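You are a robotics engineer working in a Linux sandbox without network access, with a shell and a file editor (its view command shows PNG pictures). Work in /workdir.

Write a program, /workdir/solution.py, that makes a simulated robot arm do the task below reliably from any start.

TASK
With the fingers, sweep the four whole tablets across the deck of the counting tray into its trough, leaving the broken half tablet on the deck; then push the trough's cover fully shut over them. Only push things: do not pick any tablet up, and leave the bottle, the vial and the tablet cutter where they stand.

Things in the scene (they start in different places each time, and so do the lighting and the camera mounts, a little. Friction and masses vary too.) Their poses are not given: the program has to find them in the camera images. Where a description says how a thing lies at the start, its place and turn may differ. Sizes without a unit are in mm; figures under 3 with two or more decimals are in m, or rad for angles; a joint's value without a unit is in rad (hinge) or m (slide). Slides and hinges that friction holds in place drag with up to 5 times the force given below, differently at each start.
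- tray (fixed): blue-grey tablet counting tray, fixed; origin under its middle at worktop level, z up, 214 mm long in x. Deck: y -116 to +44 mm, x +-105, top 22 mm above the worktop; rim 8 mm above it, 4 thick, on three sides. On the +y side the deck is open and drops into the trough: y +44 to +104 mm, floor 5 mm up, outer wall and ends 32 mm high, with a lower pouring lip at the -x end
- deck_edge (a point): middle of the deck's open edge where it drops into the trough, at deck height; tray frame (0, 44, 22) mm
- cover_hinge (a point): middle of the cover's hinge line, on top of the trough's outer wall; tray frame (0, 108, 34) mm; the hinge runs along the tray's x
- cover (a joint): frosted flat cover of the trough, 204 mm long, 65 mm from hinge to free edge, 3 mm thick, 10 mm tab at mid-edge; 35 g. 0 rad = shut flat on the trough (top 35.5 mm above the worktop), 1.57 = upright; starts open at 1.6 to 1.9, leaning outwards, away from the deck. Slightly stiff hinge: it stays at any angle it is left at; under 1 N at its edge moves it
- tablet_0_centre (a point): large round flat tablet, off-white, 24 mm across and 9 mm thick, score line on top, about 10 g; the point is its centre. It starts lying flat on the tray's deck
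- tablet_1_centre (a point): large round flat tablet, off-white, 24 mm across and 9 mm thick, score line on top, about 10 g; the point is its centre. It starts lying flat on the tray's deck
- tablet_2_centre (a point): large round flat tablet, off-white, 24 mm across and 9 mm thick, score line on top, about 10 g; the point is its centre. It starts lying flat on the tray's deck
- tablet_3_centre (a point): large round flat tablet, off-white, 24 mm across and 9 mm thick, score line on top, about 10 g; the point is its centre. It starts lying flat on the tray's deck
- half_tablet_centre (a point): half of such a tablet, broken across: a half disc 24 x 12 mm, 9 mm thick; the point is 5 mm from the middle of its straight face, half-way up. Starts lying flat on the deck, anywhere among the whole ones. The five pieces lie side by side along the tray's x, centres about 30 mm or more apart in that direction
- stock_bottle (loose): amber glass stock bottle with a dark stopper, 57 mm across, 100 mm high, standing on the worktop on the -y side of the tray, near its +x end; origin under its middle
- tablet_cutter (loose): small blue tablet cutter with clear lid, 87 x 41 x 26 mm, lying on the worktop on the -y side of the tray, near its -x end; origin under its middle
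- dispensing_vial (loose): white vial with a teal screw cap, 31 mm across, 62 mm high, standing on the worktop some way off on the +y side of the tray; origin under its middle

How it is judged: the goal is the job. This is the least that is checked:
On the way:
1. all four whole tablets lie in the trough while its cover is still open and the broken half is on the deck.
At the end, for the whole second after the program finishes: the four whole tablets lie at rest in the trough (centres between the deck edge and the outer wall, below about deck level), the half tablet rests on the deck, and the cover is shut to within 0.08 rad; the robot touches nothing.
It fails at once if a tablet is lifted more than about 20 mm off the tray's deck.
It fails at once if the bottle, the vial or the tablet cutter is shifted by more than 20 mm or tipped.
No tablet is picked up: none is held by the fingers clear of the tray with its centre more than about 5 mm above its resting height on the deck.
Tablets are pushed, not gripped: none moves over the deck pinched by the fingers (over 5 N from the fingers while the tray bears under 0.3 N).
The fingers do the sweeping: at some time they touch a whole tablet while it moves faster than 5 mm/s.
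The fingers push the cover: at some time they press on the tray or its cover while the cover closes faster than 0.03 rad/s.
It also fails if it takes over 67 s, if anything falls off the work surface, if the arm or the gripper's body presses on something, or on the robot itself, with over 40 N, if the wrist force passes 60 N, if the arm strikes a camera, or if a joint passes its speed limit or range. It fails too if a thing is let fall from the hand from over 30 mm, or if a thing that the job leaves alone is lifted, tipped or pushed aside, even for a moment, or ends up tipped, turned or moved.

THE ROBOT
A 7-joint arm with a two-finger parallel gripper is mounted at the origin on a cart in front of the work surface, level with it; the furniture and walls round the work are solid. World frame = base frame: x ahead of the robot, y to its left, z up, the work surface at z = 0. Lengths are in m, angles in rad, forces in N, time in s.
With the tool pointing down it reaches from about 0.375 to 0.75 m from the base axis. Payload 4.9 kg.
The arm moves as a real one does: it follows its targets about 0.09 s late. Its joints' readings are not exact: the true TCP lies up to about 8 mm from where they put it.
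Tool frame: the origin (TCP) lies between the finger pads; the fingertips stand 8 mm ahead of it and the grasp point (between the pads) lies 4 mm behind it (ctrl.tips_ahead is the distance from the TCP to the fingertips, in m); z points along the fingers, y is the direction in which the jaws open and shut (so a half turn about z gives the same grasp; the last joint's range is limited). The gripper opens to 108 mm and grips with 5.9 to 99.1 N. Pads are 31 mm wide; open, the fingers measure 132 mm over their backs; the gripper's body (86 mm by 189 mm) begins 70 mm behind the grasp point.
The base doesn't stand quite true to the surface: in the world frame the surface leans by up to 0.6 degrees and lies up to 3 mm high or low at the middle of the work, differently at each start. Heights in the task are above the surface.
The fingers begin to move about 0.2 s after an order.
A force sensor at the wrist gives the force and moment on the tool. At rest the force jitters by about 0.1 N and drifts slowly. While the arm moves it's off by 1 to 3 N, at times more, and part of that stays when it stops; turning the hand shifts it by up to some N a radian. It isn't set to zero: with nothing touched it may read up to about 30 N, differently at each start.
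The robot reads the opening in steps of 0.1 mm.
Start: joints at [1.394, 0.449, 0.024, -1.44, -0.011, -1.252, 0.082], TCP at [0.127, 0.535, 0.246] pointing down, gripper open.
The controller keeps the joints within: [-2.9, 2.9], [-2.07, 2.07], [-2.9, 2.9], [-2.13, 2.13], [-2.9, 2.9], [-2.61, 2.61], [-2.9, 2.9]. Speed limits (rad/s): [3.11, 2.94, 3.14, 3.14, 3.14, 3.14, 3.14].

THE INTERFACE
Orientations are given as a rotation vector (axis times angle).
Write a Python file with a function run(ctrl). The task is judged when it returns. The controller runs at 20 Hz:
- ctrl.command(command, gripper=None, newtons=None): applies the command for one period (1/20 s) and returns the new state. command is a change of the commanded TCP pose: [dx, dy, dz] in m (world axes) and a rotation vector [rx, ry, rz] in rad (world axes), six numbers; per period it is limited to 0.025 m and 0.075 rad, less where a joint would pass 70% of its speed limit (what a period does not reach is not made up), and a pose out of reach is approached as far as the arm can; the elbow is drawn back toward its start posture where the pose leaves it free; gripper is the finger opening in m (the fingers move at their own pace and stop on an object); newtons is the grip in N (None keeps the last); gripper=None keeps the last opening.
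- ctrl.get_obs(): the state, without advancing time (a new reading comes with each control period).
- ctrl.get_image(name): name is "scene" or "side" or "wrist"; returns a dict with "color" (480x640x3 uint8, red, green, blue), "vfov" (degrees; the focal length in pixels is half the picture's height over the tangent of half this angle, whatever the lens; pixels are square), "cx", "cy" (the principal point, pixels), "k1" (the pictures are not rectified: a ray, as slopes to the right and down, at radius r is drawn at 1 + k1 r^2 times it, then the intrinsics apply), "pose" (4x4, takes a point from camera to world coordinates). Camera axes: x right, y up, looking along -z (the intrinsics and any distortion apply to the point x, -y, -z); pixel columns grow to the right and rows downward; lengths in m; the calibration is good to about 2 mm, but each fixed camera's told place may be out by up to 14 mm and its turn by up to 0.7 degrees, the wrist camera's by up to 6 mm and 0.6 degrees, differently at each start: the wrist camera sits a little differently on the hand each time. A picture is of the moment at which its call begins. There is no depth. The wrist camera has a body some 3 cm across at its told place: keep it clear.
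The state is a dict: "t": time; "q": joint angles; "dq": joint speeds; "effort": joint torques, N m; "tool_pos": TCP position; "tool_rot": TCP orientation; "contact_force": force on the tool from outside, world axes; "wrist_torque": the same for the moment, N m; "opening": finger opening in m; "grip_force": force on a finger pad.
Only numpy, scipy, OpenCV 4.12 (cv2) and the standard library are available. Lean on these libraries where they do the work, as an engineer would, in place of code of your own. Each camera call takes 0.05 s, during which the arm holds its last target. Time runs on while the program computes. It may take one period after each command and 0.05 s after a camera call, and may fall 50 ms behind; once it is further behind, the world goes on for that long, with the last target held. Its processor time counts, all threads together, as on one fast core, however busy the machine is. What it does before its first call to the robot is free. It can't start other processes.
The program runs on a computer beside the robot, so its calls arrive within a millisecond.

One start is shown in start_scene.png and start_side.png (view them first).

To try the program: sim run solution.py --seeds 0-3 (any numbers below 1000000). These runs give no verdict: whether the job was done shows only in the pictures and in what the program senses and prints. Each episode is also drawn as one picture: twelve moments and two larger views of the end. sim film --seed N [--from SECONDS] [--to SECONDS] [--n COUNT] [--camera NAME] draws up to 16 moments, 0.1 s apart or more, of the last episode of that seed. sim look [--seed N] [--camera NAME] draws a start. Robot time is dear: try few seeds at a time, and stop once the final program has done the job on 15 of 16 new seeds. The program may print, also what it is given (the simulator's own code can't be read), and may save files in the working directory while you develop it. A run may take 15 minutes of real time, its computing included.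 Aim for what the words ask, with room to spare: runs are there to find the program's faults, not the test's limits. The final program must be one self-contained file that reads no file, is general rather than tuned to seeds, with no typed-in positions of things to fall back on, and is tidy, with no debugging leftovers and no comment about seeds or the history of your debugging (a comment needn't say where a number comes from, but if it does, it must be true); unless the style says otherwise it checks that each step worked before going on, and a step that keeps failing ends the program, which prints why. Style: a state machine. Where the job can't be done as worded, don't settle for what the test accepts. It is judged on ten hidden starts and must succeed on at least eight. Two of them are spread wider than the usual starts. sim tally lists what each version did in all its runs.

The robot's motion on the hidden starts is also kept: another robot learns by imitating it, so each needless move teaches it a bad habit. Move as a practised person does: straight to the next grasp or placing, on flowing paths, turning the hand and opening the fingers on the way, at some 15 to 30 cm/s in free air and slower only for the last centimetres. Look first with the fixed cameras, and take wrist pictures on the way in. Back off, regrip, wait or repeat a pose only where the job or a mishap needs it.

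View /workdir/start_scene.png

View /workdir/start_side.png

```bash
cd /workdir; ls -la; sim --help; sim run --help; sim look --help; sim film --help; python3 -c "import cv2,scipy,numpy,sys;print(sys.version,cv2.__version__,scipy.__version__,numpy.__version__)"; nproc
```

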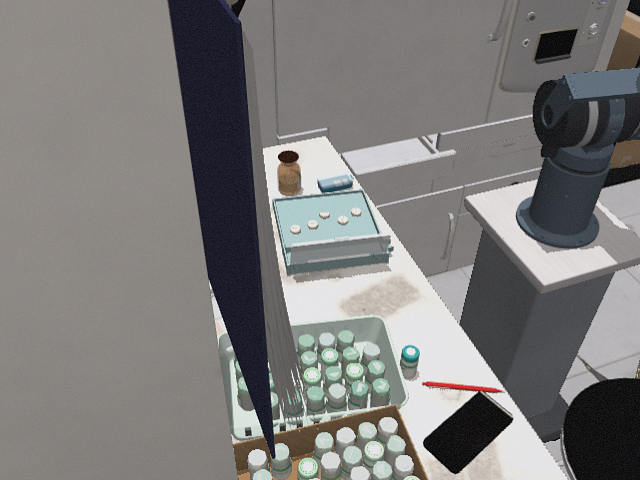

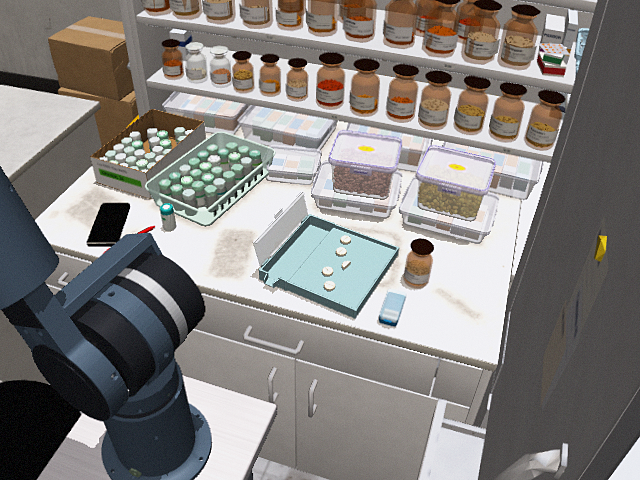

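```text
total 1088
drwxr-xr-x  3 agent agent   4096 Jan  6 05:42 .
drwxr-xr-x 23 root  root    4096 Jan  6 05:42 ..
drwxr-xr-x  2 agent agent   4096 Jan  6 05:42 pics
-rw-r--r--  1 agent agent 505643 Jan  1  1970 start_scene.png
-rw-r--r--  1 agent agent 592311 Jan  1  1970 start_side.png
usage: sim [-h] {run,look,film,tally} ...

positional arguments:
  {run,look,film,tally}

options:
  -h, --help            show this help message and exit
usage: sim run [-h] [--seeds SEEDS] [--film] program

positional arguments:
  program

options:
  -h, --help     show this help message and exit
  --seeds SEEDS
  --film
usage: sim look [-h] [--seed SEED] [--camera CAMERA]

options:
  -h, --help       show this help message and exit
  --seed SEED
  --camera CAMERA
usage: sim film [-h] [--seed SEED] [--from START] [--to STOP] [--n N]
                [--camera CAMERA]

options:
  -h, --help       show this help message and exit
  --seed SEED
  --from START
  --to STOP
  --n N
  --camera CAMERA
3.13.15 (main, Aug  5 2026, 12:25:43) [GCC 15.3.0] 4.12.0 1.16.1 2.3.5
4
```

```bash
cd /workdir; for s in 0 1 2; do sim look --seed $s; done; sim look --seed 0 --camera wrist; ls pics; sim tally
```

```text
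picture: /workdir/pics/look_1.png
picture: /workdir/pics/look_2.png
picture: /workdir/pics/look_3.png
picture: /workdir/pics/look_4.png
look_1.png
look_2.png
look_3.png
look_4.png
no runs yet
```

View /workdir/pics/look_1.png

View /workdir/pics/look_2.png

View /workdir/pics/look_3.png

View /workdir/pics/look_4.png

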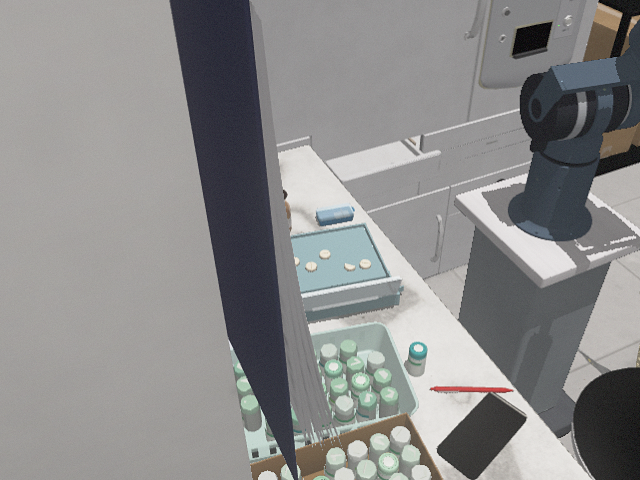

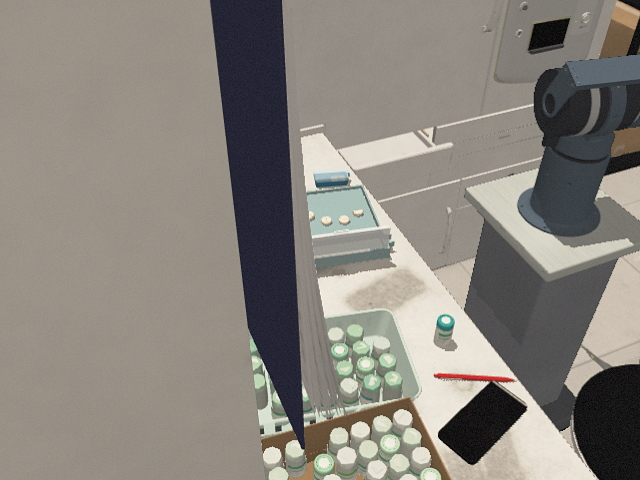

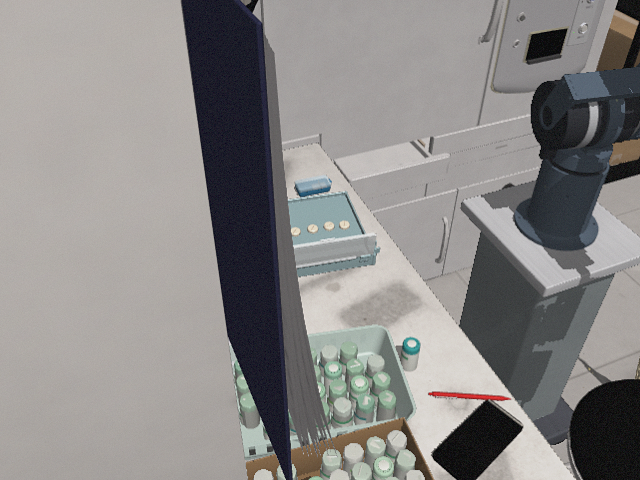

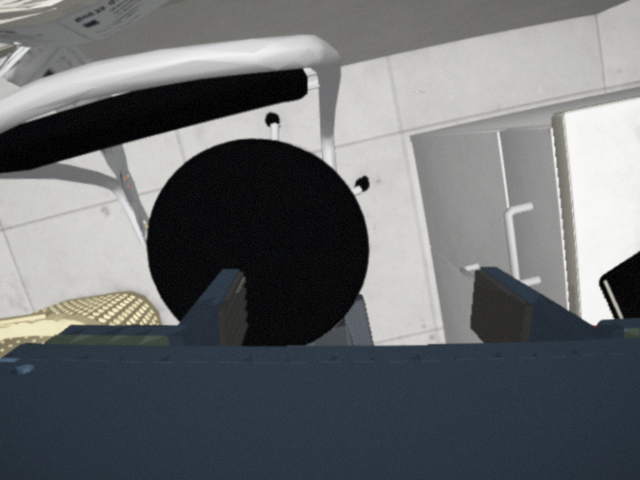

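```bash
cd /workdir; mkdir -p d; cat > probe0.py <<'E'
import numpy as np, pickle, time
def run(ctrl):
    o=ctrl.get_obs(); 
    np.set_printoptions(precision=4,suppress=True)
    print(o, ctrl.tips_ahead, [a for a in dir(ctrl) if a[0]!='_'])
    D={'obs':o}
    for n in ('scene','side','wrist'):
        im=ctrl.get_image(n); D[n]=im
        print(n,{k:v for k,v in im.items() if k!='color'})
    pickle.dump(D,open('/workdir/d/start_%d.pkl'%int(time.time()*10%1e8),'wb'))
E
sim run probe0.py --seeds 0-3; ls d; for s in 4 5 6 7 8 9 10 11; do sim look --seed $s --camera side; done
```

```text
seed 0: ran (1.45 s)
  peaks (forces smoothed over 0.04 s; joint_speed as a share of its limit): {'wrist_N': 0.03, 'joint_speed': 0.0}
  printed:
    {'t': 0.0, 'q': array([ 1.3942,  0.4499,  0.0244, -1.4402, -0.0111, -1.2524,  0.0816]), 'dq': array([-0.0013, -0.0007, -0.0011,  0.0002,  0.0006,  0.001 , -0.0001]), 'effort': array([ -0.0763, -40.2953,  -2.037 ,  16.4619,  -0.8508,  -0.0096,
             0.0669]), 'tool_pos': array([0.1268, 0.5351, 0.2461]), 'tool_rot': array([ 2.464 ,  1.9481, -0.001 ]), 'contact_force': array([  6.5484,  12.7842, -21.4262]), 'wrist_torque': array([ 0.3335, -0.4086, -0.1435]), 'grip_force': 0.0, 'opening': 0.10758300000000001} 0.008 ['MotionError', 'command', 'get_image', 'get_obs', 'tips_ahead']
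    scene {'vfov': 42.00929810436183, 'cx': 318.4297237625543, 'cy': 235.00070429522424, 'k1': -0.009775175813053738, 'pose': array([[-0.906 , -0.2819,  0.3159,  0.9291],
           [ 0.4233, -0.5905,  0.6871,  0.7927],
           [-0.0071,  0.7562,  0.6543,  0.914 ],
           [ 0.    ,  0.    ,  0.    ,  1.    ]])}
    side {'vfov': 42.90044542914182, 'cx': 313.4270533782301, 'cy': 243.39425199245647, 'k1': -0.13217260167977196, 'pose': array([[ 0.2668,  0.6451, -0.716 , -0.4127],
           [-0.9634,  0.1576, -0.217 , -0.3955],
           [-0.0272,  0.7477,  0.6635,  0.9202],
           [ 0.    ,  0.    ,  0.    ,  1.    ]])}
    wrist {'vfov': 59.39469039386241, 'cx': 310.47644028935713, 'cy': 240.7197691063246, 'k1': -0.08655112457940774, 'pose': array([[ 0.973 ,  0.2251,  0.0521,  0.1209],
           [-0.231 ,  0.9489,  0.2151,  0.6061],
           [-0.001 , -0.2213,  0.9752,  0.427 ],
           [ 0.    ,  0.    ,  0.    ,  1.    ]])}
seed 1: ran (1.45 s)
  peaks (forces smoothed over 0.04 s; joint_speed as a share of its limit): {'wrist_N': 0.03, 'joint_speed': 0.0}
  printed:
    {'t': 0.0, 'q': array([ 1.3942,  0.4499,  0.0244, -1.4403, -0.011 , -1.2523,  0.0816]), 'dq': array([-0.0011, -0.0001,  0.0013,  0.0014,  0.0007,  0.0008,  0.0005]), 'effort': array([ -0.4058, -39.8994,  -2.0903,  16.6096,  -0.8112,   0.0431,
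             0.0657]), 'tool_pos': array([0.1268, 0.5351, 0.2461]), 'tool_rot': array([ 2.464 ,  1.9482, -0.001 ]), 'contact_force': array([  1.9585, -12.0462,  -5.5212]), 'wrist_torque': array([-0.1391,  0.0283, -0.1251]), 'grip_force': 0.0, 'opening': 0.10758300000000001} 0.008 ['MotionError', 'command', 'get_image', 'get_obs', 'tips_ahead']
    scene {'vfov': 42.00929810436183, 'cx': 318.4297237625543, 'cy': 235.00070429522424, 'k1': -0.009775175813053738, 'pose': array([[-0.9233, -0.2494,  0.2922,  0.956 ],
           [ 0.3841, -0.6123,  0.691 ,  0.819 ],
           [ 0.0066,  0.7502,  0.6612,  0.8974],
           [ 0.    ,  0.    ,  0.    ,  1.    ]])}
    side {'vfov': 42.90044542914182, 'cx': 313.4270533782301, 'cy': 243.39425199245647, 'k1': -0.13217260167977196, 'pose': array([[ 0.2631,  0.6692, -0.6949, -0.3872],
           [-0.9647,  0.1768, -0.195 , -0.3857],
           [-0.0077,  0.7217,  0.6921,  0.9509],
           [ 0.    ,  0.    ,  0.    ,  1.    ]])}
    wrist {'vfov': 59.39469039386241, 'cx': 310.47644028935713, 'cy': 240.7197691063246, 'k1': -0.08655112457940774, 'pose': array([[ 0.973 ,  0.2251,  0.0521,  0.1209],
           [-0.231 ,  0.9489,  0.2151,  0.6061],
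           [-0.001 , -0.2213,  0.9752,  0.427 ],
           [ 0.    ,  0.    ,  0.    ,  1.    ]])}
seed 2: ran (1.45 s)
  peaks (forces smoothed over 0.04 s; joint_speed as a share of its limit): {'wrist_N': 0.02, 'joint_speed': 0.0}
  printed:
    {'t': 0.0, 'q': array([ 1.3942,  0.4499,  0.0244, -1.4406, -0.0111, -1.2523,  0.0816]), 'dq': array([ 0.0007,  0.0004,  0.0006, -0.0004,  0.0004, -0.0004,  0.0002]), 'effort': array([  0.0042, -40.3588,  -2.0874,  14.766 ,  -0.8252,  -0.0119,
            -0.0116]), 'tool_pos': array([0.1268, 0.535 , 0.246 ]), 'tool_rot': array([ 2.4638,  1.948 , -0.0013]), 'contact_force': array([ -0.4878,  -4.7066, -18.3498]), 'wrist_torque': array([ 0.128 ,  0.2671, -0.073 ]), 'grip_force': 0.0, 'opening': 0.10758300000000001} 0.008 ['MotionError', 'command', 'get_image', 'get_obs', 'tips_ahead']
    scene {'vfov': 42.00929810436183, 'cx': 318.4297237625543, 'cy': 235.00070429522424, 'k1': -0.009775175813053738, 'pose': array([[-0.9226, -0.2516,  0.2925,  0.9201],
           [ 0.3857, -0.6198,  0.6835,  0.7976],
           [ 0.0093,  0.7434,  0.6688,  0.9134],
           [ 0.    ,  0.    ,  0.    ,  1.    ]])}
    side {'vfov': 42.90044542914182, 'cx': 313.4270533782301, 'cy': 243.39425199245647, 'k1': -0.13217260167977196, 'pose': array([[ 0.2935,  0.6293, -0.7196, -0.3894],
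           [-0.9556,  0.1725, -0.2389, -0.3928],
           [-0.0262,  0.7578,  0.652 ,  0.9354],
           [ 0.    ,  0.    ,  0.    ,  1.    ]])}
    wrist {'vfov': 59.39469039386241, 'cx': 310.47644028935713, 'cy': 240.7197691063246, 'k1': -0.08655112457940774, 'pose': array([[ 0.973 ,  0.225 ,  0.0521,  0.1209],
           [-0.231 ,  0.9488,  0.2154,  0.606 ],
           [-0.001 , -0.2217,  0.9751,  0.4269],
           [ 0.    ,  0.    ,  0.    ,  1.    ]])}
seed 3: ran (1.45 s)
  peaks (forces smoothed over 0.04 s; joint_speed as a share of its limit): {'wrist_N': 0.03, 'joint_speed': 0.0}
  printed:
    {'t': 0.0, 'q': array([ 1.3942,  0.4499,  0.0243, -1.4406, -0.011 , -1.2523,  0.0816]), 'dq': array([ 0.0001,  0.0005, -0.0003, -0.0005, -0.0005, -0.0017,  0.    ]), 'effort': array([  0.4056, -40.2139,  -1.8861,  14.7191,  -0.8   ,   0.0395,
             0.0811]), 'tool_pos': array([0.1268, 0.535 , 0.246 ]), 'tool_rot': array([ 2.4639,  1.948 , -0.0014]), 'contact_force': array([ 5.9913, -0.1056,  0.4003]), 'wrist_torque': array([-0.0003, -0.0808, -0.0495]), 'grip_force': 0.0, 'opening': 0.10758300000000001} 0.008 ['MotionError', 'command', 'get_image', 'get_obs', 'tips_ahead']
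    scene {'vfov': 42.00929810436183, 'cx': 318.4297237625543, 'cy': 235.00070429522424, 'k1': -0.009775175813053738, 'pose': array([[-0.9223, -0.2517,  0.2933,  0.9248],
           [ 0.3864, -0.6091,  0.6926,  0.8148],
           [ 0.0043,  0.7521,  0.659 ,  0.916 ],
           [ 0.    ,  0.    ,  0.    ,  1.    ]])}
    side {'vfov': 42.90044542914182, 'cx': 313.4270533782301, 'cy': 243.39425199245647, 'k1': -0.13217260167977196, 'pose': array([[ 0.3167,  0.6146, -0.7225, -0.4227],
           [-0.948 ,  0.2311, -0.219 , -0.3879],
           [ 0.0324,  0.7542,  0.6558,  0.925 ],
           [ 0.    ,  0.    ,  0.    ,  1.    ]])}
    wrist {'vfov': 59.39469039386241, 'cx': 310.47644028935713, 'cy': 240.7197691063246, 'k1': -0.08655112457940774, 'pose': array([[ 0.9729,  0.2251,  0.0521,  0.1209],
           [-0.231 ,  0.9488,  0.2154,  0.606 ],
           [-0.001 , -0.2217,  0.9751,  0.4269],
           [ 0.    ,  0.    ,  0.    ,  1.    ]])}
4 run
start_92142268.pkl
start_92142269.pkl
start_92142283.pkl
picture: /workdir/pics/look_5.png
picture: /workdir/pics/look_6.png
picture: /workdir/pics/look_7.png
picture: /workdir/pics/look_8.png
picture: /workdir/pics/look_9.png
picture: /workdir/pics/look_10.png
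picture: /workdir/pics/look_11.png
picture: /workdir/pics/look_12.png
```

```bash
cd /workdir; python3 -c "
import cv2,numpy as np
ims=[cv2.imread('pics/look_%d.png'%i) for i in range(5,13)]
ims=[cv2.resize(i[130:370,190:510],None,fx=1.5,fy=1.5,interpolation=cv2.INTER_CUBIC) for i in ims]
cv2.imwrite('d/m.png',np.vstack([np.hstack(ims[:4]),np.hstack(ims[4:])]))"
```

View /workdir/d/m.png

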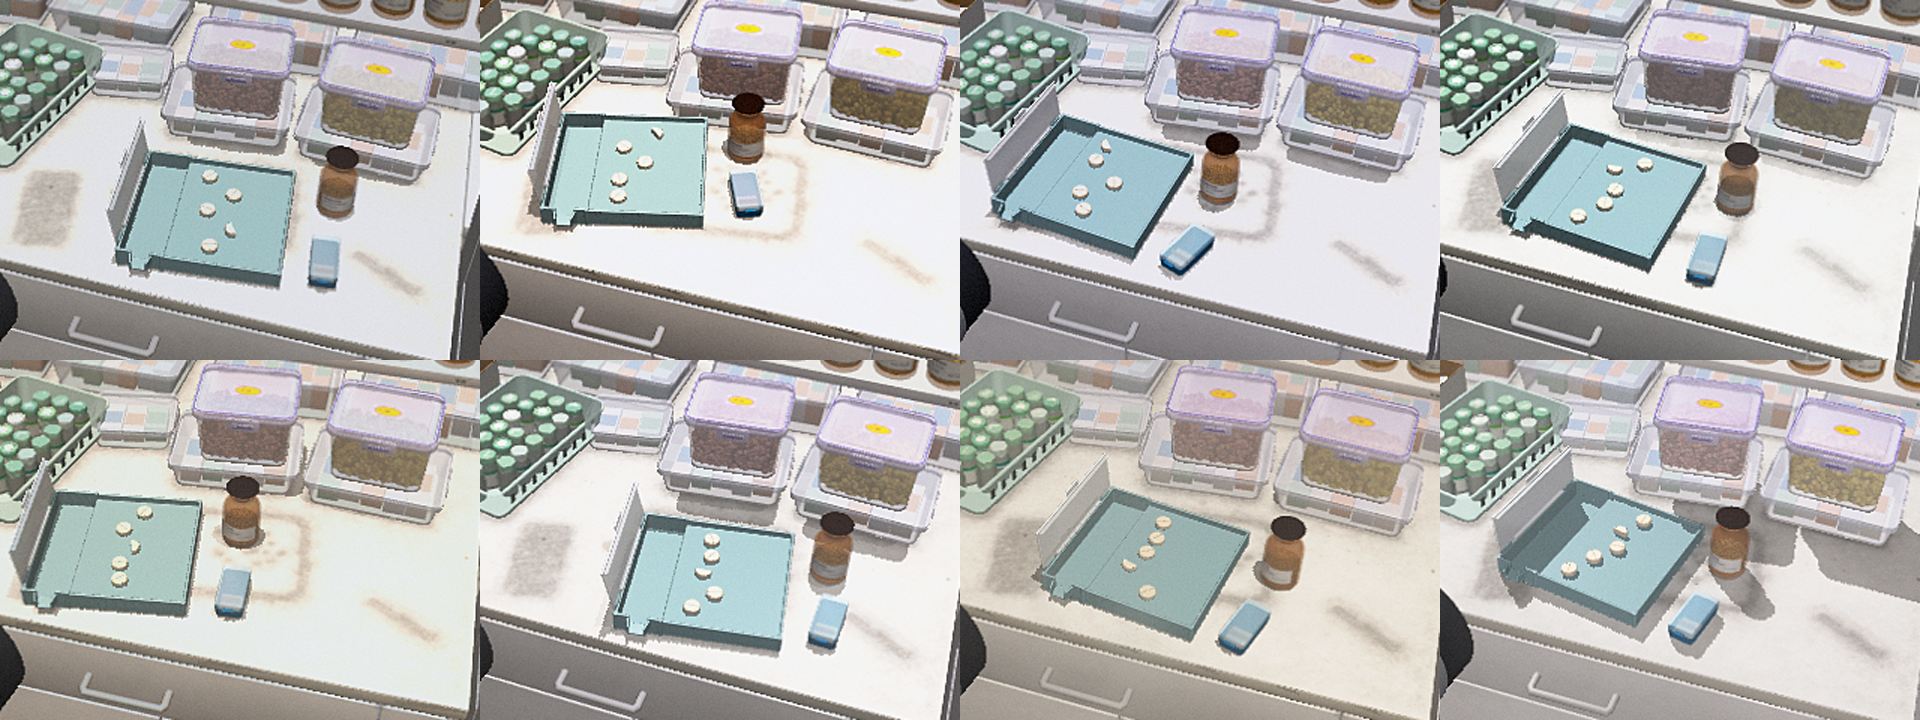

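```bash
cd /workdir; cat > util.py <<'E'
import numpy as np, cv2, pickle, glob
np.set_printoptions(precision=4,suppress=True,linewidth=150)
def proj(im,P,pose=None):
    T=im['pose'] if pose is None else pose
    c=(np.asarray(P)-T[:3,3])@T[:3,:3]
    x=c[...,0]/-c[...,2]; y=c[...,1]/c[...,2]
    f=240/np.tan(np.radians(im['vfov'])/2); s=1+im['k1']*(x*x+y*y)
    return np.stack([im['cx']+f*s*x,im['cy']+f*s*y],-1)
def ray(im,uv):
    f=240/np.tan(np.radians(im['vfov'])/2)
    d=(np.asarray(uv,float)-[im['cx'],im['cy']])/f; p=d.copy()
    for _ in range(8): p=d/(1+im['k1']*(p*p).sum(-1,keepdims=True))
    v=np.stack([p[...,0],-p[...,1],-np.ones(p.shape[:-1])],-1)
    return v@im['pose'][:3,:3].T
def back(im,uv,z):
    v=ray(im,uv); o=im['pose'][:3,3]
    return o+v*((z-o[2])/v[...,2])[...,None]
def tri(obs):
    A=np.zeros((3,3));b=np.zeros(3)
    for im,uv in obs:
        v=ray(im,uv);v/=np.linalg.norm(v);M=np.eye(3)-np.outer(v,v);A+=M;b+=M@im['pose'][:3,3]
    return np.linalg.solve(A,b)
E
python3 -c "
from util import *
out=[]
for f in sorted(glob.glob('d/start*')):
    D=pickle.load(open(f,'rb')); im=D['side']
    X,Y=np.meshgrid(np.arange(1.0,0.3,-0.001),np.arange(0.3,-0.4,-0.001),indexing='ij')
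    uv=proj(im,np.stack([X,Y,X*0+0.022],-1)).astype('f4')
    o=cv2.remap(im['color'],uv[...,0],uv[...,1],cv2.INTER_CUBIC)[...,::-1].copy()
    for k in range(0,700,100): cv2.line(o,(k,0),(k,700),(0,0,255));cv2.line(o,(0,k),(700,k),(0,0,255))
    out.append(o)
cv2.imwrite('d/m.png',np.hstack(out))"
```

View /workdir/d/m.png

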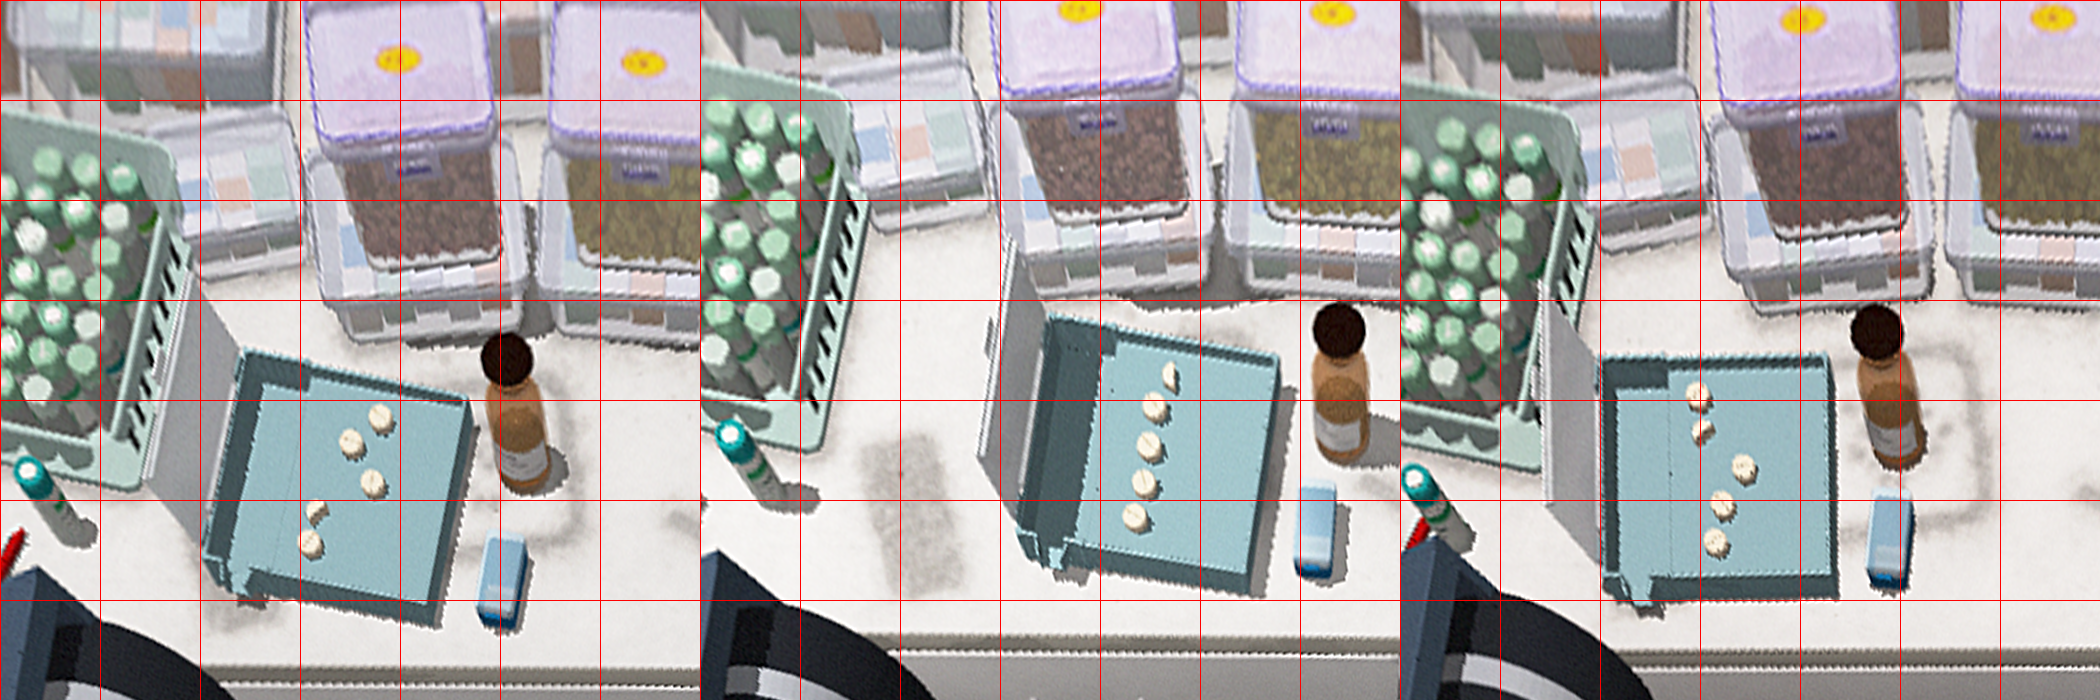

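```bash
cd /workdir; cat > probe1.py <<'E'
import numpy as np, pickle, time, os
from scipy.spatial.transform import Rotation as R
def run(ctrl):
    np.set_printoptions(precision=4,suppress=True)
    o=ctrl.get_obs(); p=o['tool_pos'].copy(); r=R.from_rotvec(o['tool_rot'])
    L=[];I=[]
    def snap(n):
        o=ctrl.get_obs(); im=ctrl.get_image(n); im['name']=n; im['obs']=o; I.append(im)
    def go(P,yaw,T,g=None,via=None,shots=()):
        nonlocal p,r
        r1=R.from_euler('z',yaw)*R.from_euler('x',np.pi); dr=(r1*r.inv()).as_rotvec()
        p0=p.copy(); n=int(T*20); s0=0; P=np.array(P); V=(p0+P)/2 if via is None else np.array(via)
        for i in range(1,n+1):
            u=i/n; s=u*u*(3-2*u); q=(1-s)**2*p0+2*s*(1-s)*V+s*s*P
            o=ctrl.command(np.r_[q-p,dr*(s-s0)],gripper=g); p=q; s0=s; L.append((p.copy(),o))
            if i in shots: snap('wrist')
        r=r1
    def wait(n,g=None):
        for i in range(n): L.append((p.copy(),ctrl.command(np.zeros(6),gripper=g)))
    snap('side');snap('scene')
    go([0.53,-0.07,0.22],np.pi/2,3.5,via=[0.5,0.42,0.25],shots=(40,50,58))
    wait(8); snap('wrist');snap('side');snap('scene')
    go([0.53,-0.09,0.14],np.pi/2,1.0,g=0.0); wait(20); snap('wrist');snap('side');snap('scene')
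    go([0.53,-0.09,0.06],np.pi/2,1.0,g=0.01); wait(8); snap('wrist');snap('side');snap('scene')
    go([0.53,-0.09,0.14],np.pi/2,1.0,g=0.05); wait(8); snap('wrist');snap('side');snap('scene')
    print(L[-1][0],L[-1][1])
    pickle.dump((L,I),open('/workdir/d/p1_%d.pkl'%int(abs(I[0]['pose'][0,3])*1e4),'wb'))
E
sim run probe1.py --seeds 0-1; ls d
```

```text
seed 0: ran (10.85 s)
  peaks (forces smoothed over 0.04 s; joint_speed as a share of its limit): {'wrist_N': 2.43, 'joint_speed': 0.23}
  printed:
    [ 0.53 -0.09  0.14] {'t': 9.4, 'q': array([-0.0778,  0.5373, -0.025 , -1.6234,  0.0163, -0.9811, -1.679 ]), 'dq': array([-0.0034, -0.0011,  0.007 ,  0.0004, -0.0029, -0.0003,  0.0028]), 'effort': array([ -2.277 , -43.4293,  -1.2673,  12.8468,  -1.4616,  -0.4876,
            -0.0519]), 'tool_pos': array([ 0.5302, -0.09  ,  0.1403]), 'tool_rot': array([-2.2212, -2.221 , -0.0009]), 'contact_force': array([  6.1861,  12.7644, -21.4649]), 'wrist_torque': array([ 0.3736, -0.403 , -0.145 ]), 'grip_force': 0.0, 'opening': 0.050055}
seed 1: ran (10.85 s)
  peaks (forces smoothed over 0.04 s; joint_speed as a share of its limit): {'wrist_N': 2.44, 'joint_speed': 0.23}
  printed:
    [ 0.53 -0.09  0.14] {'t': 9.4, 'q': array([-0.0778,  0.5373, -0.0249, -1.6233,  0.0162, -0.9812, -1.6789]), 'dq': array([-0.0025,  0.0001,  0.0059,  0.0006, -0.0038,  0.0011,  0.003 ]), 'effort': array([ -2.1497, -43.2306,  -1.1795,  12.9911,  -1.2421,  -0.3442,
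             0.198 ]), 'tool_pos': array([ 0.5302, -0.09  ,  0.1403]), 'tool_rot': array([-2.2212, -2.221 , -0.0009]), 'contact_force': array([  2.2131, -11.9093,  -5.6132]), 'wrist_torque': array([-0.151 ,  0.0269, -0.0983]), 'grip_force': 0.0, 'opening': 0.050055}
seed 0 drawn, picture: /workdir/pics/film_6_0.png
seed 1 drawn, picture: /workdir/pics/film_6_1.png
2 run
m.png
p1_3872.pkl
p1_4127.pkl
start_92142268.pkl
start_92142269.pkl
start_92142283.pkl
```

```bash
cd /workdir; python3 -c "
from util import *
for k,f in enumerate(['d/p1_4127.pkl','d/p1_3872.pkl']):
    L,I=pickle.load(open(f,'rb'))
    W=[i['color'][...,::-1] for i in I if i['name']=='wrist']
    cv2.imwrite('d/w%d.png'%k,np.vstack([np.hstack(W[1:4]),np.hstack(W[4:7])]))
    S=[i['color'][...,::-1] for i in I if i['name']=='side'];C=[i['color'][...,::-1] for i in I if i['name']=='scene']
    cv2.imwrite('d/s%d.png'%k,np.vstack([np.hstack(S[1:4]),np.hstack(C[1:4])]))
"
```

View /workdir/d/w0.png

View /workdir/d/w1.png

View /workdir/d/s0.png

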